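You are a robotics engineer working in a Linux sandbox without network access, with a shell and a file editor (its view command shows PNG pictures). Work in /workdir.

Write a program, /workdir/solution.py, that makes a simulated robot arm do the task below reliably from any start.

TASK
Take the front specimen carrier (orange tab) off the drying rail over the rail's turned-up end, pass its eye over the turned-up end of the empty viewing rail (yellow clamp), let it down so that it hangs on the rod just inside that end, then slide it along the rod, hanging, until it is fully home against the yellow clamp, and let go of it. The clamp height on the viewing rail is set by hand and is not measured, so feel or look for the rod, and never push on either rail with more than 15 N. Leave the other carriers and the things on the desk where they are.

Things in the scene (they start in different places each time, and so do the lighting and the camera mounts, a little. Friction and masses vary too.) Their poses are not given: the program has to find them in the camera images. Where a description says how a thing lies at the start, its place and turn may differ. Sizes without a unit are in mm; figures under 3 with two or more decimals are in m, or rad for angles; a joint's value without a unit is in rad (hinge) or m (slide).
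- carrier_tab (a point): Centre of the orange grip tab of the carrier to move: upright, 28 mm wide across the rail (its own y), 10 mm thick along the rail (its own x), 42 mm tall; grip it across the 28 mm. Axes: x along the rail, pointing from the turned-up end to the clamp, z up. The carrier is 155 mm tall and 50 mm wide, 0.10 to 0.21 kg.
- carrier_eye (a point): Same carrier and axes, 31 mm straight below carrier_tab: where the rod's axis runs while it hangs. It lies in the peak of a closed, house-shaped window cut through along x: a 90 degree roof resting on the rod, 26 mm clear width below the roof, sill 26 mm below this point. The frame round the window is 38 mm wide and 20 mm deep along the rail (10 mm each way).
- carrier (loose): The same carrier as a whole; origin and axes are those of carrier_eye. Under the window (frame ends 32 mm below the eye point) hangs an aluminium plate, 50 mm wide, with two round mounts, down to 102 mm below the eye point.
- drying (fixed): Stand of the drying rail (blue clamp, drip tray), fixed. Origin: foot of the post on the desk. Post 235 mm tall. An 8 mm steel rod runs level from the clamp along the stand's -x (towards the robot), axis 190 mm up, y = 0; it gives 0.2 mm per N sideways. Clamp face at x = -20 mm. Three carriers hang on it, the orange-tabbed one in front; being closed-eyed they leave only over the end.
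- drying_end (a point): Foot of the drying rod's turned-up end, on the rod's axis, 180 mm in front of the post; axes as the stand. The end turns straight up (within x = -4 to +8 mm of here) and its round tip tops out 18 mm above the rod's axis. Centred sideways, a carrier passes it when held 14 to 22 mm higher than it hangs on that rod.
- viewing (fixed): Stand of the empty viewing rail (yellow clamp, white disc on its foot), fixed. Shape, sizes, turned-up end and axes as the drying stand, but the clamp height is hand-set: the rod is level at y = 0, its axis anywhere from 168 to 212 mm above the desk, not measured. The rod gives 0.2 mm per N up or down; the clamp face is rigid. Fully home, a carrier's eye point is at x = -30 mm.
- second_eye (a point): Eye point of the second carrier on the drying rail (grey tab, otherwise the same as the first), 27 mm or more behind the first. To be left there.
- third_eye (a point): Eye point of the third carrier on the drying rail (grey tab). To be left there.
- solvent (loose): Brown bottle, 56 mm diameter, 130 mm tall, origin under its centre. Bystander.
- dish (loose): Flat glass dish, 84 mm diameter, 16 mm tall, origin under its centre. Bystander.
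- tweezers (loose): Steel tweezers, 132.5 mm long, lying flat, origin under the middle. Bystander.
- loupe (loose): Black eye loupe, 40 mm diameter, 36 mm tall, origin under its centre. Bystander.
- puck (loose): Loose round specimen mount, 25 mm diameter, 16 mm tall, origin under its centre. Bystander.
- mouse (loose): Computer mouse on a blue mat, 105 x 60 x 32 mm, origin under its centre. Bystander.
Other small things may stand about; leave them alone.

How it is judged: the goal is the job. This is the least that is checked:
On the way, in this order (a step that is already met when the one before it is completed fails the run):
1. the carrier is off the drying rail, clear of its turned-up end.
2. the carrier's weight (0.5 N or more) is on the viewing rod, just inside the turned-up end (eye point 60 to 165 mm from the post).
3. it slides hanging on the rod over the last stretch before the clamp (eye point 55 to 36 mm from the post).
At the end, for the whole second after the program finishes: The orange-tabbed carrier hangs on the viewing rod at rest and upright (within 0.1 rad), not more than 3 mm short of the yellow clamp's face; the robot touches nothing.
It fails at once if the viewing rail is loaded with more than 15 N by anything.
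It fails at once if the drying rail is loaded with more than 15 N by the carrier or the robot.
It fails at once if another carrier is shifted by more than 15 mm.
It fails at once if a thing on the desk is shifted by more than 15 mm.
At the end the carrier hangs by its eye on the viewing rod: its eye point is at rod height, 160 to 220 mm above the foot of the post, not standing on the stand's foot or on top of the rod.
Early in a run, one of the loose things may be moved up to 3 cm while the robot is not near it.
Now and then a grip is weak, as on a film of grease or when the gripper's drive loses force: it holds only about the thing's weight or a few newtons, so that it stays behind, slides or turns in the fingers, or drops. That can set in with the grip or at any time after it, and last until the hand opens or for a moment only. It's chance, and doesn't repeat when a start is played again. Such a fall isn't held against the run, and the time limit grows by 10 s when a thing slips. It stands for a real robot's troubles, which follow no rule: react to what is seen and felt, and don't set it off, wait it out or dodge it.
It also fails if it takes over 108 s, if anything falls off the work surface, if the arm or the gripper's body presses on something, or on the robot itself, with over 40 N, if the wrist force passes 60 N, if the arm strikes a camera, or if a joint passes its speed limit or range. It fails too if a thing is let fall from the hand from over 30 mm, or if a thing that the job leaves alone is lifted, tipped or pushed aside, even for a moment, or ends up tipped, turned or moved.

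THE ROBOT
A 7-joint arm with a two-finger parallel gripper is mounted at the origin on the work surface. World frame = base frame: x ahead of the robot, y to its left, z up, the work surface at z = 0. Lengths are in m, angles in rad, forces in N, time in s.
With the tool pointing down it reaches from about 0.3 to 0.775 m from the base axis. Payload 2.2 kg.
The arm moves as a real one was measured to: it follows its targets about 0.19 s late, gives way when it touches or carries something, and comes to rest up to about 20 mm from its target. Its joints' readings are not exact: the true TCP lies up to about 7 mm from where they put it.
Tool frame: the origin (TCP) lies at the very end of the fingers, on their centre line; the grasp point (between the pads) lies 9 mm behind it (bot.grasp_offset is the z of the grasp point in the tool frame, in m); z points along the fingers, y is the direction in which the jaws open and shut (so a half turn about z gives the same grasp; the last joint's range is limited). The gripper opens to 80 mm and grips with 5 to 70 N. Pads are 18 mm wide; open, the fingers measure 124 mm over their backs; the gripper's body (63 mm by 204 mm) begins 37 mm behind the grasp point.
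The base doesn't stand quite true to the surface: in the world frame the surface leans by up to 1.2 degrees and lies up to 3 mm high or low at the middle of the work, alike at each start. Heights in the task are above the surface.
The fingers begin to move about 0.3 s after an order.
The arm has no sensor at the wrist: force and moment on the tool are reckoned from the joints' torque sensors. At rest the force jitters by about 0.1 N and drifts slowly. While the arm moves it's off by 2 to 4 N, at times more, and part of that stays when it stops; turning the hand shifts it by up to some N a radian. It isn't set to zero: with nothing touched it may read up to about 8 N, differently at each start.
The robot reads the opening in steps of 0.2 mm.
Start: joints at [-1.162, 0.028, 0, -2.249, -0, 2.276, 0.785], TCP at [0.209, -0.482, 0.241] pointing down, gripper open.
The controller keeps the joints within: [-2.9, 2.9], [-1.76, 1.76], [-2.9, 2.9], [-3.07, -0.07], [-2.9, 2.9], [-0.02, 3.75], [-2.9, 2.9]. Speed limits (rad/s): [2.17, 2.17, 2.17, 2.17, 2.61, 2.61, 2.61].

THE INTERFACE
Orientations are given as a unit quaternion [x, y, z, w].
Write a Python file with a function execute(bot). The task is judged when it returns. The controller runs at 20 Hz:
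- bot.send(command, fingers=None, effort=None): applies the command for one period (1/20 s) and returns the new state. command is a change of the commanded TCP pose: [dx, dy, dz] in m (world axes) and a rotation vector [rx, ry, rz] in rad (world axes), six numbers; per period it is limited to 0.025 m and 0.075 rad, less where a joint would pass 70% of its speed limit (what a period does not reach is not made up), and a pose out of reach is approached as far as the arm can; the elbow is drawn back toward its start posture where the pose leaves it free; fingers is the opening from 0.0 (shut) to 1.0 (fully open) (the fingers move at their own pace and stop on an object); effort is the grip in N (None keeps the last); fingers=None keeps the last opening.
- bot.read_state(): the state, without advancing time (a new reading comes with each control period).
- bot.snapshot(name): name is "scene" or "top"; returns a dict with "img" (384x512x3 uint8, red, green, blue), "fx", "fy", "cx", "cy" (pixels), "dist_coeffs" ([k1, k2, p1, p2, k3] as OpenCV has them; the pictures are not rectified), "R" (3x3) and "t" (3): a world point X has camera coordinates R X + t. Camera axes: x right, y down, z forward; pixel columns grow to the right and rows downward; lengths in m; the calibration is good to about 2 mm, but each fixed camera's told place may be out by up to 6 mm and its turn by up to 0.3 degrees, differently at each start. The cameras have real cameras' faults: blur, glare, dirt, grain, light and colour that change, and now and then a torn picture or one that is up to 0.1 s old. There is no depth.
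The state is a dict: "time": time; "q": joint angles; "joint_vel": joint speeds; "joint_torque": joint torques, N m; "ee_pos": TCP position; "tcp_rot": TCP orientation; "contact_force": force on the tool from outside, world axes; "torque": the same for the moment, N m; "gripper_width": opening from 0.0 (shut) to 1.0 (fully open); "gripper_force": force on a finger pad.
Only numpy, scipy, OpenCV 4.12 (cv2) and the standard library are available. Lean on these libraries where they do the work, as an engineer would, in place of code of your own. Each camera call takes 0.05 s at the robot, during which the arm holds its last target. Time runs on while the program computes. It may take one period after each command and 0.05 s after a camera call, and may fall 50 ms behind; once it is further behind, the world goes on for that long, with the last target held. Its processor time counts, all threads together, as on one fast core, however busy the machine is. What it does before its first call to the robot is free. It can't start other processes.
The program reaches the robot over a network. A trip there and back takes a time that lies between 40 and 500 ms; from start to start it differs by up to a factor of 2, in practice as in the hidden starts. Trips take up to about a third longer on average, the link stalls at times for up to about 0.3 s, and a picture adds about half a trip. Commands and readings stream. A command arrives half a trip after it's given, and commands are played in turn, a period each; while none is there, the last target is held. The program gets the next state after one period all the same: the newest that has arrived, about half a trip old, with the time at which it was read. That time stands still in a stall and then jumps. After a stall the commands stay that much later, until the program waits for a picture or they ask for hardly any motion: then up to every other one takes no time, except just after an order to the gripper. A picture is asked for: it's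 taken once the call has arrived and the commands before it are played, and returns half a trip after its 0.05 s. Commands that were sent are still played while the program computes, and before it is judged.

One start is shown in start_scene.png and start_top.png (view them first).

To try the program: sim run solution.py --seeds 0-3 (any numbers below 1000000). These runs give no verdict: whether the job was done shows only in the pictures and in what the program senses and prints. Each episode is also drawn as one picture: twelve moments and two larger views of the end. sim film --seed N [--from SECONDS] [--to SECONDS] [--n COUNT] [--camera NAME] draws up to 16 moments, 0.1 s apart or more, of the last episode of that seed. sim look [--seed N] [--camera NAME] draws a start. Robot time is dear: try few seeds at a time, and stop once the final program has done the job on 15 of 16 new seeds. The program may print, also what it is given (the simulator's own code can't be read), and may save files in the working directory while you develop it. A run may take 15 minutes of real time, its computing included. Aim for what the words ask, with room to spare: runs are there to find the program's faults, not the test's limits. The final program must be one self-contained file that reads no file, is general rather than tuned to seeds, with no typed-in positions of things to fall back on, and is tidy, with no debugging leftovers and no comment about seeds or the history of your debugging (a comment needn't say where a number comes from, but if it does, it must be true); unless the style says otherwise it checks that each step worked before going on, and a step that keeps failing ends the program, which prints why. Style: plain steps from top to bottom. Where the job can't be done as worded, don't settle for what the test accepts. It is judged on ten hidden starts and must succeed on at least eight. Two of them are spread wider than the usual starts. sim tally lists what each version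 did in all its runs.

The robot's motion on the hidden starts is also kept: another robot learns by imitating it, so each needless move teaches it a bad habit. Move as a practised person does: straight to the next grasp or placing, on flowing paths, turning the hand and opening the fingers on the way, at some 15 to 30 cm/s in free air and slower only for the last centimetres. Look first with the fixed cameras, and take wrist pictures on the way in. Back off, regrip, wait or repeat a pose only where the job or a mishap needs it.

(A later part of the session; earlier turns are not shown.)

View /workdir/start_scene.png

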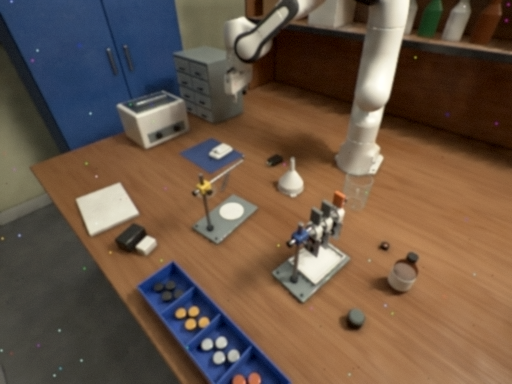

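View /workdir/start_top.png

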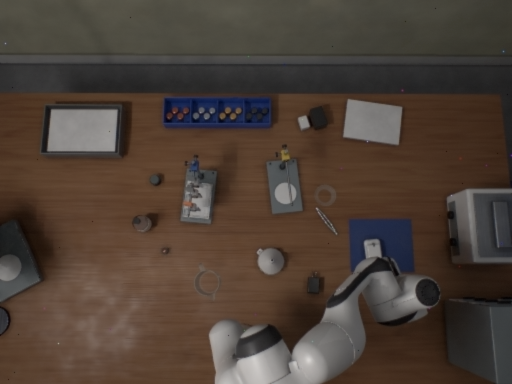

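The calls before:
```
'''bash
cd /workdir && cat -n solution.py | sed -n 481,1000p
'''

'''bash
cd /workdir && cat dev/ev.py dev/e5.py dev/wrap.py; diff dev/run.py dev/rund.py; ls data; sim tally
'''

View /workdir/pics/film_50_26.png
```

```text
   481	DRYING_HEIGHT = 190 * MM
   482	PAD = 9 * MM                            # from the TCP up to the middle of the pads
   483	# How the desk lies under the base: the mean over pictures of many starts.
   484	DESK = pose([0.55, 0, -0.002], [-0.0165, 0.001, 0]) @ pose([-0.55, 0, 0])
   485	
   486	
   487	CELL = 4 * MM
   488	DESK_X, DESK_Y = np.meshgrid(np.arange(0.15, 0.9, CELL), np.arange(-0.55, 0.55, CELL), indexing="ij")
   489	DESK_POINTS = apply(DESK, np.dstack([DESK_X, DESK_Y, 0 * DESK_X + 10 * MM]))
   490	
   491	
   492	def find_rectangles(desk_map, length, width, turns, count):
   493	    """(x, y, turn) of the rectangles that are darkest against their surroundings in a map of the desk."""
   494	    u, v = np.mgrid[-34:35, -34:35] * CELL
   495	    scores, found = [], []
   496	    for c, s in zip(np.cos(turns), np.sin(turns)):
   497	        outside = np.maximum(abs(u * c + v * s) - length / 2, abs(v * c - u * s) - width / 2)
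   498	        edge = np.clip(outside / CELL, -1, 1) * (abs(outside) < 16 * MM)
   499	        edge /= np.where(edge > 0, edge[edge > 0].sum(), -edge[edge < 0].sum())
   500	        scores.append(cv2.filter2D(np.float32(desk_map), -1, edge, borderType=cv2.BORDER_CONSTANT))
   501	    scores = np.array(scores)
   502	    for _ in range(count):
   503	        k, i, j = np.unravel_index(scores.argmax(), scores.shape)
   504	        found.append((DESK_X[i, j], DESK_Y[i, j], turns[k]))
   505	        scores[:, np.hypot(DESK_X - DESK_X[i, j], DESK_Y - DESK_Y[i, j]) < 0.9 * width] = -np.inf
   506	    return found
   507	
   508	
   509	def woodness(view, points):
   510	    """1 where the desk's wood is seen, 0 on colourless things."""
   511	    return np.clip(abs(view.tint(points, RED, BLUE) / np.median(view.tint(DESK_POINTS, RED, BLUE))), 0, 1)
   512	
   513	
   514	def find_feet(views):
   515	    """(x, y, turn) of the two stands, roughly: their feet are colourless rectangles on the wood."""
   516	    wood = np.maximum(*[woodness(view, DESK_POINTS) for view in views])
   517	    feet = find_rectangles(wood, 208 * MM, 120 * MM, np.arange(-0.66, 0.67, 0.03), 2)
   518	    return [(x + 74 * MM * np.cos(turn), y + 74 * MM * np.sin(turn), turn) for x, y, turn in feet]
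   519	
   520	
   521	def stand_pose(foot):
   522	    return DESK @ pose([foot[0], foot[1], 0], [0, 0, foot[2]])
   523	
   524	
   525	def find_clamp(views, foot):
   526	    """How yellow a stand's post is, and the height at which it is most so."""
   527	    heights = np.arange(166, 215, 2)
   528	    points = [[(x, y, h + z) for x in (-12, 0, 8) for y in (-8, 8) for z in (-6, 6)] for h in heights]
   529	    yellow = sum(view.tint(apply(stand_pose(foot), np.array(points) * MM), GREEN, BLUE) for view in views).mean(1)
   530	    return yellow.mean(), heights[yellow.argmax()] * MM
   531	
   532	
   533	def find_tab(views, rail, first, last):
   534	    """Where along a stretch of a rail an orange tab stands above a colourless frame."""
   535	    places = np.arange(max(first, -172 * MM), min(last, -27 * MM), 2 * MM)
   536	
   537	    def redness(offsets):
   538	        points = apply(rail, places[:, None, None] * [1, 0, 0] + np.array(offsets) * MM)
   539	        return np.mean([view.tint(points, RED, GREEN) for view in views], (0, 2))
   540	
   541	    tab = redness([(0, y, z) for y in (-4, 4) for z in (26, 34, 42)])
   542	    frame = redness([(0, 16, -8), (0, 16, -16), (0, 16, -24), (8, 0, -10), (8, 8, -10)])
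   543	    return places[np.argmax(tab - 0.5 * frame.clip(0))]
   544	
   545	
   546	class Cell:
   547	    """What is known of the rails, the hand and the carrier, all as the cameras see them."""
   548	
   549	    def __init__(self, bot, arm):
   550	        self.bot, self.arm = bot, arm
   551	        self.hand_error = np.zeros(6)           # the hand as the cameras see it, less as the joints give it
   552	        self.grip = np.zeros(3)                 # the tab at the pads' middle (its x and z), and its turn there
   553	        self.start = arm.goal
   554	
   555	    def survey(self):
   556	        """Locate both rails and the carrier, and bring the two cameras into agreement."""
   557	        shots = [self.bot.snapshot(name) for name in ("scene", "top", "scene", "top", "scene")]
   558	        views = [View("scene", shots[::2]), View("top", shots[1::2])]
   559	        drying, viewing = sorted(find_feet(views), key=lambda foot: find_clamp(views, foot)[0])
   560	        along = find_tab(views, stand_pose(drying) @ pose([0, 0, DRYING_HEIGHT]), -172 * MM, -70 * MM)
   561	        x = rough = np.r_[drying, viewing, find_clamp(views, viewing)[1], along, np.zeros(12)]
   562	
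   563	        def things(x):
   564	            D, V = stand_pose(x[:3]), stand_pose(x[3:6])
   565	            return (np.array([D, D @ pose([0, 0, DRYING_HEIGHT]), D @ pose([x[7], 0, DRYING_HEIGHT])]),
   566	                    np.array([V, V @ pose([0, 0, x[6]])]))
   567	
   568	        def cameras(x):
   569	            return [pose(e[:3], e[3:]) @ view.T for view, e in zip(views, x[8:].reshape(2, 6))]
   570	
   571	        def place(x):
   572	            return [inv(view.T) @ T @ poses for view, T in zip(views, cameras(x)) for poses in things(x)]
   573	
   574	        for rounds, extra_blur in ((4, 0.6), (6, 0)):
   575	            height, front = x[6] / MM, np.clip(x[7] / MM, -165, -70)
   576	            loaded_rail = CLAMP + rod_shape(front - 10, 4) + other_carriers_shape(front)
   577	            shapes = ([stand_shape(DRYING_HEIGHT / MM) + TRAY, loaded_rail, CARRIER],
   578	                      [stand_shape(height) + DISC, CLAMP + rod_shape(-20, 4.5)])
   579	            overlays = [Overlay(views[i // 2], shapes[i % 2], poses) for i, poses in enumerate(place(x))]
   580	            x, misfits = fit(overlays, place, x, rough, [1] * 8 + ([0.003] * 3 + [0.0025] * 3) * 2, rounds, extra_blur)
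   581	        (_, self.drying, _), (_, self.viewing) = things(x)
   582	        self.rod_height, self.along, self.first_along = x[6], x[7], x[7]
   583	        views[0].T, views[1].T = cameras(x)
   584	        self.scene, self.top = views
   585	        return misfits.max() < 0.55 and 160 * MM < self.rod_height < 220 * MM
   586	
   587	    def look(self, name, count=1):
   588	        view = View(name, [self.bot.snapshot(name) for _ in range(count)], getattr(self, name).T)
   589	        self.arm.at_rest()
   590	        return view
   591	
   592	    def hand(self, error=None):
   593	        return shifted(self.arm.measured() @ TOOL_DOWN, self.hand_error if error is None else error)
   594	
   595	    def in_hand(self, grip=None):
   596	        """The carrier's pose in the hand's frame."""
   597	        x, z, turn = self.grip if grip is None else grip
   598	        return pose([0, 0, PAD], [0, turn, 0]) @ pose([-x, 0, -z])
   599	
   600	    def eye(self, rail):
   601	        """Where the held carrier's eye point is, in a rail's frame."""
   602	        return (inv(rail) @ self.hand() @ self.in_hand())[:3, 3]
   603	
   604	    def tcp_for(self, frame, x=0.0, y=0.0, z=0.0):
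   605	        """The TCP pose that puts the held carrier's eye point at a place in a frame, upright."""
   606	        return shifted(frame @ pose([x, y, z]) @ inv(self.in_hand()), -self.hand_error) @ TOOL_DOWN
   607	
   608	    def wrist(self, error):
   609	        return self.hand(error) @ pose(rotvec=[0, 0, self.arm.state["q"][6] - np.pi / 4])
   610	
   611	    def locate_hand(self):
   612	        """Measure the empty hand's error from its fingers and the wrist's cap; return the scene camera's view."""
   613	        def place(error):
   614	            return [[self.hand(error)], [self.wrist(error)]]
   615	
   616	        for _ in range(3):
   617	            top, scene = self.look("top"), self.look("scene", 2)
   618	            none = np.zeros(6)
   619	            poses = place(none)
   620	            overlays = [Overlay(scene, [hand_shape(self.arm.opening() / MM)], poses[0], self.scene),
   621	                        Overlay(top, [WRIST], poses[1], self.top)]
   622	            across, above = overlays[0].best_shift(poses[0], 5), overlays[1].best_shift(poses[1], 4)
   623	            ray = poses[0][0][:3, 3] - inv(scene.T)[:3, 3]
   624	            shift = across + ray * (ray[:2] @ (above - across)[:2]) / (ray[:2] @ ray[:2])
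   625	            error, misfits = fit(overlays, place, np.r_[shift, 0, 0, 0], none, [3.5 * MM] * 3 + [0.002] * 3)
   626	            if misfits.max() < 0.75 and norm(error[:3]) < 14 * MM:
   627	                self.hand_error = error
   628	                return scene
   629	        raise Failed("the hand cannot be made out in the pictures")
   630	
   631	    def locate_hanging(self, scene, rail):
   632	        """Update where along a rail the carrier hangs, and return its tilt."""
   633	        along = find_tab([scene], rail, self.along - 35 * MM, self.along + 35 * MM)
   634	        if rail is self.drying:
   635	            others = other_carriers_shape(min(along / MM, -70))
   636	        else:
   637	            others = CLAMP + rod_shape(-20, 4) + [cylinder("post", 6.5, (0, 0), 5, 2, 17, 236 - self.rod_height / MM),
   638	                                                  cylinder("post", 3.8, (0, 0), 5, 2, -150, -5)]
   639	
   640	        def place(x):
   641	            return [[rail @ pose([x[0], 0, 0], [x[1], x[2], 0]), rail]]
   642	
   643	        x = np.array([along, 0, 0])
   644	        overlay = Overlay(scene, [CARRIER, others], place(x)[0], None if rail is self.drying else self.scene)
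   645	        x = fit([overlay], place, x, x, [0.01, 0.01, 0.01], 3, 0.6)[0]
   646	        x = fit([overlay], place, x, [along, 0, 0], [0.01, 0.05, 0.008])[0]
   647	        if scene.tint(apply(rail, [[[x[0], 0, 34 * MM]]]), RED, GREEN).item() < 0.07:
   648	            raise Failed("the orange tab is not to be seen on the rail")
   649	        self.along = x[0]
   650	        return norm(x[1:])
   651	
   652	    def slip_on_drying_rail(self):
   653	        """By how much the lifted carrier has stayed behind the hand."""
   654	        scene, hand = self.look("scene"), self.hand()
   655	        first = self.first_along / MM
   656	        ignored = IGNORED_ROD + other_carriers_shape(min(first, -70))
   657	        ignored += [box("ignore", 0, (first - 8, first + 8), (-22, 22), (-100, 50))]
   658	
   659	        def place(x):
   660	            return [[hand @ self.in_hand(self.grip + [x[0], x[1], 0]), hand, self.drying]]
   661	
   662	        shapes = [CARRIER, hand_shape(self.arm.opening() / MM), ignored]
   663	        overlay = Overlay(scene, shapes, place([0, 0])[0], self.scene, 14)
   664	        guess = max(([0, z * MM] for z in range(0, 20, 3)), key=lambda x: overlay.explained(place(x)[0])[0])
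   665	        return fit([overlay], place, guess, np.zeros(2), [1.5 * MM, 10 * MM], 4)[0][1]
   666	
   667	    def locate_held(self, turns):
   668	        """Measure hand and carrier before the viewing rail.  Tells whether it has shifted in the fingers."""
   669	        top, scene = self.look("top"), self.look("scene", 2)
   670	        shapes = [CARRIER, hand_shape(self.arm.opening() / MM), IGNORED_ROD]
   671	
   672	        def place(x):
   673	            return [[self.hand(x[:6]) @ self.in_hand(x[6:]), self.hand(x[:6]), self.viewing], [self.wrist(x[:6])]]
   674	
   675	        def refine(x, grip_spread):
   676	            overlays = [Overlay(scene, shapes, place(x)[0], self.scene), Overlay(top, [WRIST], place(x)[1], self.top)]
   677	            return fit(overlays, place, x, before, [0.6 * MM, 1.2 * MM, 0.6 * MM] + [0.001] * 3 + grip_spread, 5)[0]
   678	
   679	        before = np.r_[self.hand_error, self.grip]
   680	        overlay = Overlay(scene, shapes, place(before)[0], self.scene, 12 + int(40 * max(turns)))
   681	        guesses = [np.r_[before[:7], before[7] + slide * MM, turn] for slide in range(0, 25, 4) for turn in turns]
   682	        x = refine(max(guesses, key=lambda x: overlay.explained(place(x)[0])[0]), [1 * MM, 10 * MM, 0.05 + max(turns)])
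   683	        moved = abs(x[7] - before[7]) > 3 * MM or abs(x[8] - before[8]) > 0.06
   684	        if moved:
   685	            self.hand_error, self.grip = x[:6], x[6:]
   686	        else:
   687	            self.hand_error = refine(before, [0.7 * MM, 0.7 * MM, 0.01])[:6]
   688	        return moved
   689	
   690	    def locate_fallen(self):
   691	        """The pose of the carrier if it lies on the desk, else None."""
   692	        views, before = [self.look("scene", 2), self.look("top", 2)], [self.scene, self.top]
   693	        unchanged = 0
   694	        for view, old in zip(views, before):
   695	            ratio = np.log((view.colours(DESK_POINTS) + 15) / (old.colours(DESK_POINTS) + 15))
   696	            unchanged -= np.minimum(abs(ratio - np.median(ratio, (0, 1))).mean(2), 0.3)
   697	        found = []
   698	        for x, y, turn in find_rectangles(unchanged, 155 * MM, 42 * MM, np.arange(0, np.pi, 0.13), 2):
   699	            for end, face in np.pi * np.array([(0, 0), (0, 1), (1, 0), (1, 1)]):
   700	                lying = DESK @ pose([x, y, 10 * MM], [0, 0, turn + end]) @ pose(rotvec=[0, np.pi / 2 - 0.08, 0])
   701	                lying = lying @ pose([0, 0, 25 * MM], [0, 0, face])
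   702	
   703	                def place(e):
   704	                    return [[lying @ pose(e[:3], e[3:])]] * 2
   705	
   706	                e, spread = np.zeros(6), [4 * MM, 10 * MM, 10 * MM, 0.15, 0.1, 0.05]
   707	                for rounds, extra_blur in ((6, 1.0), (5, 0)):
   708	                    overlays = [Overlay(view, [CARRIER], place(e)[0], old, 12) for view, old in zip(views, before)]
   709	                    e, misfits = fit(overlays, place, e, np.zeros(6), spread, rounds, extra_blur)
   710	                found.append((sum(o.explained(place(e)[0])[0] for o in overlays), misfits.min(), place(e)[0][0]))
   711	        explained, misfit, carrier = max(found, key=lambda f: f[0])
   712	        return carrier if explained > 500 and misfit < 0.4 else None
   713	
   714	    def has_room(self, hand):
   715	        """Whether a hand, upright at this pose, keeps clear of the stands and of the things on the desk."""
   716	        def block(T, x, y, z):
   717	            return apply(T, np.mgrid[x[0]:x[1]:8j, y[0]:y[1]:14j, z[0]:z[1]:8j].reshape(3, -1).T * MM)
   718	
   719	        outwards = pose(hand[:3, 3], [0, 0, np.arctan2(hand[1, 3], hand[0, 3])])
   720	        gripper = block(hand, (-32, 32), (-104, 104), (46, 125))
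   721	        points = np.vstack([gripper, block(hand, (-48, 48), (-90, 48), (115, 165)),
   722	                            block(outwards, (-48, 48), (-48, 48), (165, 300)),
   723	                            block(outwards, (-140, -35), (-55, 130), (165, 300))])
   724	        for rail, hanging in ((self.drying, True), (self.viewing, False)):
   725	            x, y, z = apply(inv(rail), points).T / MM
   726	            at_rod = (x > -196) & (abs(y) < 16) & (z > -18) & (z < 30)
   727	            at_post = (x > -32) & (abs(y) < 45) & (z < 80)
   728	            at_carriers = hanging & (x > -140) & (abs(y) < 37) & (z > -114) & (z < 64)
   729	            if np.any((at_rod | at_post | at_carriers) & (x < 50)):
   730	                return False
   731	        occupied = np.maximum(*[woodness(view, gripper[None]) for view in (self.scene, self.top)]) < 0.3
   732	        return occupied.mean() < 0.05
   733	
   734	
   735	# ---------------------------------------------------------------- the job
   736	
   737	GRIP_FORCE, PIVOT_FORCE, CARRIER_WEIGHT = 50, 6, 1.5
   738	JAWS = 56 * MM
   739	HOVER = 48 * MM                         # above the gripping pose; the fingertips are then clear of the tabs
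   740	PASSING = 18.5 * MM                     # the lift that centres the eye on a turned-up end
   741	ROD_LOOKS_HIGH = 1.7 * MM               # the viewing rod is felt this much lower, on average, than it is seen
   742	CLEAR, OUTSIDE, INSIDE, HOME = -222 * MM, -208 * MM, -153 * MM, -30 * MM        # the eye point along a rail
   743	TRIES = np.array([(0, 0), (0, 0), (0, 3), (0, -3), (3, 1), (-3, 1)]) * MM       # y, z at a turned-up end
   744	ANY_TURN = [0, -0.15, 0.15, -0.3, 0.3, -0.5, 0.5]
   745	
   746	
   747	def travel_to(arm, target):
   748	    """Go over the tops of the stands."""
   749	    over = shifted(arm.goal, 0.45 * difference(target, arm.goal))
   750	    over[2, 3] = max(over[2, 3], 0.3)
   751	    arm.move((over, FAST), (target, FAST))
   752	
   753	
   754	def grip_on_rail(arm, cell, rail):
   755	    """Grip the tab of the hanging carrier, at its middle unless the hand has to keep above the post."""
   756	    cell.grip = np.array([0, max(31 * MM, 206 * MM - cell.rod_height), 0])
   757	    arm.fingers = JAWS / STROKE
   758	    above = cell.tcp_for(rail, cell.along, z=HOVER)
   759	    if norm(difference(above, arm.goal)[:2]) > 0.1:
   760	        travel_to(arm, above)
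   761	    else:
   762	        arm.move((above, 0.12))
   763	    arm.hold(0.15)
   764	    cell.locate_hanging(cell.locate_hand(), rail)
   765	    arm.move((cell.tcp_for(rail, cell.along, z=HOVER - 12 * MM), NEAR), (cell.tcp_for(rail, cell.along), NEAR))
   766	    if not arm.close(GRIP_FORCE):
   767	        raise Slipped("the fingers did not get a firm hold of the tab")
   768	    pads = apply(inv(rail) @ cell.hand(), [0, 0, PAD])
   769	    cell.grip = np.array([pads[0] - cell.along, pads[2], 0])
   770	    arm.weight = CARRIER_WEIGHT
   771	
   772	
   773	def take_off_drying_rail(arm, cell):
   774	    """Lift the carrier, draw it over the turned-up end and carry it to the viewing rail's end."""
   775	    rail, inside = cell.drying, min(cell.along, INSIDE)
   776	    aside = 45 * MM * np.sign((inv(rail) @ cell.viewing)[1, 3])
   777	    for y, z in TRIES:
   778	        arm.move((cell.tcp_for(rail, inside, y, PASSING + z), 0.05))
   779	        arm.hold(0.2)
   780	        slip = cell.slip_on_drying_rail()
   781	        if slip > 5 * MM or not arm.grips_firmly():
   782	            arm.move((cell.tcp_for(rail, inside, z=np.clip(slip, 0, PASSING)), 0.03))
   783	            raise Slipped("the carrier did not come up firmly with the hand")
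   784	        if arm.feel_along((cell.tcp_for(rail, inside - 4 * MM, y, PASSING + z), CAREFUL),
   785	                          (cell.tcp_for(rail, -203 * MM, y, PASSING + z), CAREFUL),
   786	                          (cell.tcp_for(rail, CLEAR, 0, PASSING), NEAR),
   787	                          (cell.tcp_for(rail, CLEAR, aside, PASSING), 0.24),
   788	                          (cell.tcp_for(cell.viewing, CLEAR, -aside, PASSING), 0.24),
   789	                          (cell.tcp_for(cell.viewing, CLEAR, 0, PASSING), 0.24),
   790	                          (cell.tcp_for(cell.viewing, OUTSIDE, z=PASSING - ROD_LOOKS_HIGH), NEAR)):
   791	            return
   792	        print("The carrier caught on the drying rail's end.")
   793	    raise Failed("the carrier will not pass the drying rail's end")
   794	
   795	
   796	def hang_on_viewing_rail(arm, cell, undisturbed):
   797	    """Pass the eye over the turned-up end and let it down until the rod is felt."""
   798	    rail, passing = cell.viewing, PASSING - ROD_LOOKS_HIGH
   799	    turns = [0] if undisturbed else ANY_TURN
   800	    for y, z in TRIES:
   801	        for _ in range(3):
   802	            arm.hold(0.15)
   803	            if not cell.locate_held(turns):
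   804	                break
   805	            print("The carrier has shifted in the fingers.")
   806	            undisturbed, turns = False, [cell.grip[2]]
   807	            arm.move((cell.tcp_for(rail, OUTSIDE, z=passing), NEAR))
   808	        if arm.feel_along((cell.tcp_for(rail, OUTSIDE + 4 * MM, y, passing + z), CAREFUL),
   809	                          (cell.tcp_for(rail, INSIDE - 3 * MM, y, passing + z), CAREFUL)):
   810	            break
   811	        print("The carrier caught on the viewing rail's end.")
   812	        arm.move((cell.tcp_for(rail, OUTSIDE, y, passing + z), 0.04))
   813	        turns = ANY_TURN
   814	    else:
   815	        raise Failed("the eye will not pass the viewing rail's end")
   816	
   817	    for depth in (8 * MM, 12 * MM):
   818	        arm.move((cell.tcp_for(rail, INSIDE, z=-depth), 0.03))
   819	        arm.hold(0.2)
   820	        if arm.give[2] > 2.5 * MM:
   821	            break
   822	    else:
   823	        raise Slipped("the rod is not felt under the carrier")
   824	    if not undisturbed or not arm.grips_firmly():
   825	        arm.move((cell.tcp_for(rail, *cell.eye(rail)), 0.03))
   826	        raise Slipped("the grip has to be renewed before the slide")
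   827	
   828	
   829	def slide_home(arm, cell):
   830	    """Slide the carrier, resting on the rod, until the clamp is felt; ease off, let go and draw back."""
   831	    rail = cell.viewing
   832	    x, y, z = cell.eye(rail)
   833	    pressed = z - 3.5 * MM
   834	    arm.move((cell.tcp_for(rail, min(x + 3 * MM, HOME), y, pressed), 0.04),
   835	             (cell.tcp_for(rail, max(x + 3 * MM, HOME - 9 * MM), y, pressed), 0.1),
   836	             (cell.tcp_for(rail, HOME + 8 * MM, y, pressed), 0.016))
   837	    arm.hold(0.2)
   838	    if rail[:3, 0] @ arm.give[:3] > -4 * MM:
   839	        arm.move((cell.tcp_for(rail, HOME + 12 * MM, y, pressed), 0.016))
   840	        arm.hold(0.2)
   841	    x, y, z = cell.eye(rail)
   842	    arm.move((cell.tcp_for(rail, x + 2 * MM, y, z), 0.04))
   843	    arm.open(JAWS)
   844	    arm.move((cell.tcp_for(rail, x, y, z + 25 * MM), 0.15), (cell.tcp_for(rail, x - 20 * MM, y, z + 65 * MM), 0.15))
   845	
   846	
   847	def is_home(cell):
   848	    cell.along = HOME - 10 * MM
   849	    tilt = cell.locate_hanging(cell.look("scene", 2), cell.viewing)
   850	    return cell.along > HOME - 2 * MM and tilt < 0.1
   851	
   852	
   853	def find_after_slip(arm, cell):
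   854	    """Open the hand; return the rail that the carrier hangs on, or None and its pose on the desk."""
   855	    rail = min((cell.drying, cell.viewing), key=lambda rail: abs(cell.eye(rail)[1]))
   856	    x, y, z = cell.eye(rail)
   857	    arm.open(JAWS)
   858	    if x > -168 * MM and abs(y) < 15 * MM and abs(z) < 40 * MM:
   859	        cell.along = min(x, HOME)
   860	        return rail, None
   861	    lifted = arm.goal.copy()
   862	    lifted[2, 3] = max(lifted[2, 3] + 45 * MM, 0.3)
   863	    arm.move((lifted, 0.15), (pose([0, 0, 0.06]) @ cell.start, FAST))       # out of both cameras' way
   864	    arm.hold(0.2)
   865	    lying = cell.locate_fallen()
   866	    cell.along = -165 * MM
   867	    return (rail, None) if lying is None else (None, lying)
   868	
   869	
   870	def pick_up(arm, cell, lying):
   871	    """Pinch the tab lightly from above, stand the carrier up on its plate's edge, and take it to the viewing rail."""
   872	    pads, edge = apply(lying, [[0, 0, 33 * MM], [0, 0, -102 * MM]])
   873	    across = lying[:3, 1] * np.sign(lying[1, 1])
   874	    upright = DESK[:3, :3] @ pose(rotvec=[0, 0, np.arctan2(-across[0], across[1])])[:3, :3]
   875	
   876	    def hand_at(point):
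   877	        hand = pose(point - PAD * upright[:, 2])
   878	        hand[:3, :3] = upright
   879	        return hand
   880	
   881	    def tcp_at(point):
   882	        return shifted(hand_at(point), -cell.hand_error) @ TOOL_DOWN
   883	
   884	    up, reach = upright[:, 2], pads - edge
   885	    level = reach - up * (reach @ up)
   886	    angles = np.linspace(np.arctan2(reach @ up, norm(level)), np.pi / 2, 8)[1:]
   887	    arc = [edge + (norm(reach) - 2 * MM) * (np.cos(a) * level / norm(level) + np.sin(a) * up) for a in angles]
   888	    if abs(lying[2, 1]) > 0.4 or not all(cell.has_room(hand_at(point)) for point in [pads] + arc):
   889	        raise Failed("the carrier has fallen where the hand has no room to pick it up")
   890	    pads += up * max(0, 12.5 * MM - apply(inv(DESK), pads)[2])
   891	    arm.move((tcp_at(pads + 0.28 * up), FAST), (tcp_at(pads + 30 * MM * up), 0.2), (tcp_at(pads), 0.04))
   892	    if not arm.close(PIVOT_FORCE):
   893	        raise Slipped("the fingers missed the fallen carrier's tab")
   894	    arm.weight = CARRIER_WEIGHT / 2
   895	    arm.move(*[(tcp_at(point), 0.1) for point in arc])
   896	    arm.effort, arm.weight, cell.grip = GRIP_FORCE, CARRIER_WEIGHT, np.array([0, 33 * MM, 0])
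   897	    arm.hold(0.5)
   898	    arm.move((tcp_at(arc[-1] + 0.16 * up), 0.2), (cell.tcp_for(cell.viewing, CLEAR, z=0.07), 0.2),
   899	             (cell.tcp_for(cell.viewing, CLEAR - 10 * MM, z=PASSING), 0.12))
   900	
   901	
   902	def do_job(arm, cell):
   903	    if not any(cell.survey() for _ in range(3)):
   904	        raise Failed("the stands cannot be made out in the pictures")
   905	    rail, lying = cell.drying, None
   906	    for _ in range(5):
   907	        try:
   908	            if rail is None:
   909	                pick_up(arm, cell, lying)
   910	            else:
   911	                grip_on_rail(arm, cell, rail)
   912	            if rail is cell.drying:
   913	                take_off_drying_rail(arm, cell)
   914	            if rail is not cell.viewing:
   915	                hang_on_viewing_rail(arm, cell, undisturbed=rail is cell.drying)
   916	            slide_home(arm, cell)
   917	            if is_home(cell):
   918	                return
   919	            print("The carrier is not fully home.")
   920	            rail = cell.viewing
   921	        except Slipped as slip:
   922	            print(f"Slip: {slip}.")
   923	            rail, lying = find_after_slip(arm, cell)
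   924	    raise Failed("the carrier did not get home in five tries")
   925	
   926	
   927	def execute(bot):
   928	    arm = Arm(bot)
   929	    try:
   930	        do_job(arm, Cell(bot, arm))
   931	        print("Done: the carrier hangs against the yellow clamp.")
   932	    except Failed as reason:
   933	        print(f"Stopped: {reason}.")
```

```text
import sys,pickle,glob;sys.path.insert(0,'.')
import solution as S
from solution import *
np.set_printoptions(precision=1,suppress=True,linewidth=200)
def P(s): return pose(s['ee_pos'],Rotation.from_quat(s['tcp_rot']).as_rotvec())
class FB:
    def __init__(s,shots,state): s.q=list(shots);s.s=state
    def snapshot(s,n):
        i=[k for k,(m,_) in enumerate(s.q) if m==n][0];return s.q.pop(i)[1]
    def read_state(s): return s.s
def load(f):
    """survey shots, looks {tag:(shots,state)}, truths"""
    d=pickle.load(open(f,'rb'));L=d['log'];looks={}
    if 'shots' in d:
        sh=d['shots'];sv=[(n,x) for n,x,_,_ in sh[:5]];groups={}
        for n,x,s,k in sh[5:]: groups.setdefault(k,[]).append((n,x,s))
        ks=sorted(groups)
        for tag,k in zip(('hover','lifted','front','end'),ks): looks[tag]=([(n,x) for n,x,_ in groups[k]],groups[k][-1][2],[s for *_,s in groups[k]])
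        gi=[i for i,l in enumerate(L) if l['s']['gripper_force']>25][0]
        oz=[(0,0)]+[(l['off'][2],i) for i,l in enumerate(L) if len(ks)>2 and i>ks[2]+40 and i<ks[2]+110 and abs(np.linalg.norm(l['goal'][:3,3]-L[i-3]['goal'][:3,3]))<3e-4]
        T=dict(grip=L[gi]['s'],hung=L[max(oz)[1]]['s'],give=max(oz)[0])
        ox=min((l['off'][0],i) for i,l in enumerate(L) if i>ks[2]+100 and l['s']['gripper_force']>25) if len(L)>ks[2]+160 else (0,0)
        if ox[0]<-.003: T['home']=L[ox[1]]['s']
    else:
        sv=[('scene',x) for x in d['scene']]+[('top',x) for x in d['top']]
        for tag,n,sc,tp,s in d['pics']: looks[tag]=([('scene',x) for x in sc]+[('top',x) for x in tp],s,[s])
        T={}
        if 'truth' in d:
            t=d['truth'];f=lambda M:min((l['s'] for l in L),key=lambda s:norm(s['ee_pos']-M[:3,3]));T=dict(grip=f(t['grip']),hung=f(t['view',3]),home=f(t['home']));T['give']=[l['off'][2] for l in L if l['s'] is T['hung']][0]
    return sv,looks,T
def cell_for(sv,looks):
    b=FB(sv,looks['hover'][1]);a=Arm(b);c=Cell(b,a);c.survey();return c
def at(c,look,hold=False):
    c.bot=c.arm.bot=FB(look[0]*3,look[1]);c.arm.state=look[1];c.arm.holding=hold
from ov import *
import multiprocessing as mp
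cv2.setNumThreads(1)
def run(f):
    d=pickle.load(open(f,'rb'));sv,looks,T=load(f)
    if 'end' not in looks or len(looks['end'][0])!=2 or any(k in f for k in('r7942','r7880','6062','6761','4075')): return
    c=cell_for(sv,looks);at(c,looks['end']);sc=c.look('scene',2);rail=c.viewing;o=[]
    others=CLAMP+rod_shape(-20,4)+[cylinder("post",6.5,(0,0),5,2,17,236-c.rod_height/MM),cylinder("post",3.8,(0,0),5,2,-150,-5)]
    ign=[box('ignore',4,(-20,35),(-11,11),(-9,9)),box('ignore',4,(-4,12),(0,33),(-7,7)),box('ignore',6.5,(-4,4),(-4,4),(-150,236-c.rod_height/MM)),box('ignore',2,(-180,-20),(-3,3),(-3,3))]
    place=lambda x:[[rail@pose([x[0],0,0],[x[1],x[2],0]),rail]]
    for oth,bd in((others,None),(others,c.scene),(ign,c.scene)):
        for sp in([.03,.03],[.03,.003],[.003,.003]):
            x=np.array([-.031,0,0]);ov=Overlay(sc,[CARRIER,oth],place(x)[0],bd);x=fit([ov],place,x,x,[.01]+sp)[0];o.append(x[0]*1e3+30)
    print(f,round(rail[1,3],2),np.array(o));return o
with mp.Pool(4) as p: R=np.array([r for r in p.map(run,sorted(glob.glob('data/[grs]*.pkl'))) if r])
np.set_printoptions(precision=2);print(R.mean(0),R.std(0))
for f in ('data/d7919.pkl','data/d1764.pkl'):
    d=pickle.load(open(f,'rb'));sh=d['shots'];sv=[(n,x) for n,x,_,_ in sh[:5]];c=cell_for(sv,{'hover':(0,sh[0][2])});at(c,([(n,x) for n,x,_,_ in sh[-4:]],sh[-1][2]));L=c.locate_fallen()
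    p=apply(L,[0,0,.024]);print(p,[c.has_room(pose(p+[-dx,0,dz],[0,0,np.arctan2(L[0,1],-L[1,1])])) for dx,dz in((0,0),(.03,.08),(.13,.12))])

# ---- development logging
import pickle, time as _time
np.set_printoptions(precision=2,suppress=True,linewidth=200)
_TAG='s'
_REC=dict(log=[],shots=[],calls=[])
class _Bot:
    def __init__(s,b): s.b=b
    def __getattr__(s,k): return getattr(s.b,k)
    def snapshot(s,n):
        x=s.b.snapshot(n);_REC['shots'].append((n,x,s.b.read_state(),len(_REC['log'])));return x
_step=Arm.step
def _st(self,goal):
    try: _step(self,goal)
    finally: _REC['log'].append(dict(goal=goal,cmd=self.command,s=self.state,sag=self.sag.copy(),off=self.give))
Arm.step=_st
def _tr(name,show):
    f=getattr(Cell,name)
    def g(self,*a):
        pre=dict(hand_error=self.hand_error,grip=self.grip,along=getattr(self,'along',0),holding=self.arm.holding)
        r=f(self,*a);_REC['calls'].append((name,len(_REC['shots']),pre,self.arm.state));print('  %.1f'%self.arm.state['time'],name,*show(self,r));return r
    setattr(Cell,name,g)
_FIT=[];_fit=fit
def fit(*a,**k):
    r=_fit(*a,**k);_FIT.append(r);return r
_tr('survey',lambda s,r:(r,s.drying[:3,3]*1e3,s.viewing[:3,3]*1e3,np.array([s.along,s.rod_height])*1e3,_FIT[-1][1]))
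_tr('locate_hand',lambda s,r:(s.hand_error[:3]*1e3,_FIT[-1][1]))
_tr('locate_hanging',lambda s,r:('%.1f %.2f'%(s.along*1e3,r),_FIT[-1][1]))
_tr('slip_on_drying_rail',lambda s,r:('%.1f'%(r*1e3),s.grip*1e3))
_tr('locate_held',lambda s,r:(r,s.hand_error[:3]*1e3,_FIT[-2+int(r)][0][6:]*1e3,_FIT[-1][1]))
_tr('locate_fallen',lambda s,r:(r,))
_sl=slide_home;_op=Arm.open
def slide_home(arm,cell):
    print('  hung',cell.eye(cell.viewing)*1e3,arm.give[:3]*1e3)
    def op(w): print('  home',cell.eye(cell.viewing)*1e3);del arm.open;_op(arm,w)
    arm.open=op;_sl(arm,cell)
_ex=execute
def execute(bot):
    try: _ex(_Bot(bot))
    finally:
        n=int(abs(_REC['shots'][1][1]['t'][0])*1e7)%10000
        g=np.array([l['s']['gripper_force'] for l in _REC['log']]);w=np.array([l['s']['gripper_width'] for l in _REC['log']])*80
        print('  id',n,'weak steps',int(((g<40)&(w<29)&(w>25)).sum()));pickle.dump(_REC,open('/workdir/data/%s%04d.pkl'%(_TAG,n),'wb'))
976a977,987
> _TAG='d';_D=dict(t=None)
> _take=take_off_drying_rail
> def take_off_drying_rail(arm,cell):
>     _D.update(cell=cell);_take(arm,cell)
> def _send(s,c,f=None,e=None):
>     if 'cell' in _D and _D['t'] is None and _D['cell'].eye(_D['cell'].drying)[0]<-.1575: _D['t']=0
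>     if _D['t'] is not None:
>         _D['t']+=1
>         if _D['t']<14: f=.42
>     return s.b.send(c,f,e)
> _Bot.send=_send
arm7942.pkl
arm9830.pkl
cap00.pkl
cap01.pkl
cap02.pkl
cap1429.pkl
cap1433.pkl
cap1869.pkl
cap3715.pkl
cap5028.pkl
cap6581.pkl
cap7575.pkl
cap8326.pkl
cap8392.pkl
d0571.pkl
d1764.pkl
d1796.pkl
d5564.pkl
d7251.pkl
d7301.pkl
d7919.pkl
g4634.pkl
g5712.pkl
h2980.pkl
h3919.pkl
h7597.pkl
r0041.pkl
r1796.pkl
r2980.pkl
r3919.pkl
r4075.pkl
r5564.pkl
r6062.pkl
r6761.pkl
r7880.pkl
r7942.pkl
r8878.pkl
r8887.pkl
s7880.pkl
s7942.pkl
versions 1-1: 12 runs
version 2, dev/cap.py: 9 runs, on seeds 12-20; peak wrist force 0 N, highest fall 0 mm, largest shift of a thing to be left alone 0 mm
version 3, dev/arm.py: 2 runs, on seeds 0-1; peak wrist force 1 N, highest fall 0 mm, largest shift of a thing to be left alone 0 mm
version 4, dev/t1.py: 4 runs, on seeds 21-24; peak wrist force 1 N, highest fall 0 mm, largest shift of a thing to be left alone 0 mm
version 5, dev/t2.py: 2 runs, on seeds 21,25; peak wrist force 6 N, highest fall 0 mm, largest shift of a thing to be left alone 0 mm
version 6, dev/run.py: 4 runs, on seeds 26-29; peak wrist force 5 N, highest fall 0 mm, largest shift of a thing to be left alone 0 mm
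version 7, dev/run.py: 8 runs, on seeds 1,23-24,30-34; peak wrist force 8 N, highest fall 97 mm, largest shift of a thing to be left alone 0 mm
version 8, dev/run.py: 2 runs, on seeds 1,33; peak wrist force 5 N, highest fall 0 mm, largest shift of a thing to be left alone 0 mm
version 9, dev/rund.py: 2 runs, on seeds 35-36; peak wrist force 3 N, highest fall 81 mm, largest shift of a thing to be left alone 0 mm
version 10, dev/rund.py: 1 runs, on seeds 35; peak wrist force 8 N, highest fall 81 mm, largest shift of a thing to be left alone 0 mm
version 11, dev/rund.py: 3 runs, on seeds 37-39; peak wrist force 2 N, highest fall 97 mm, largest shift of a thing to be left alone 0 mm
version 12, dev/rund.py: 1 runs, on seeds 26; peak wrist force 3 N, highest fall 6 mm, largest shift of a thing to be left alone 0 mm
version 13, dev/runb.py: 1 runs, on seeds 27; peak wrist force 8 N, highest fall 0 mm, largest shift of a thing to be left alone 0 mm
The program as it stands hasn't run.
```

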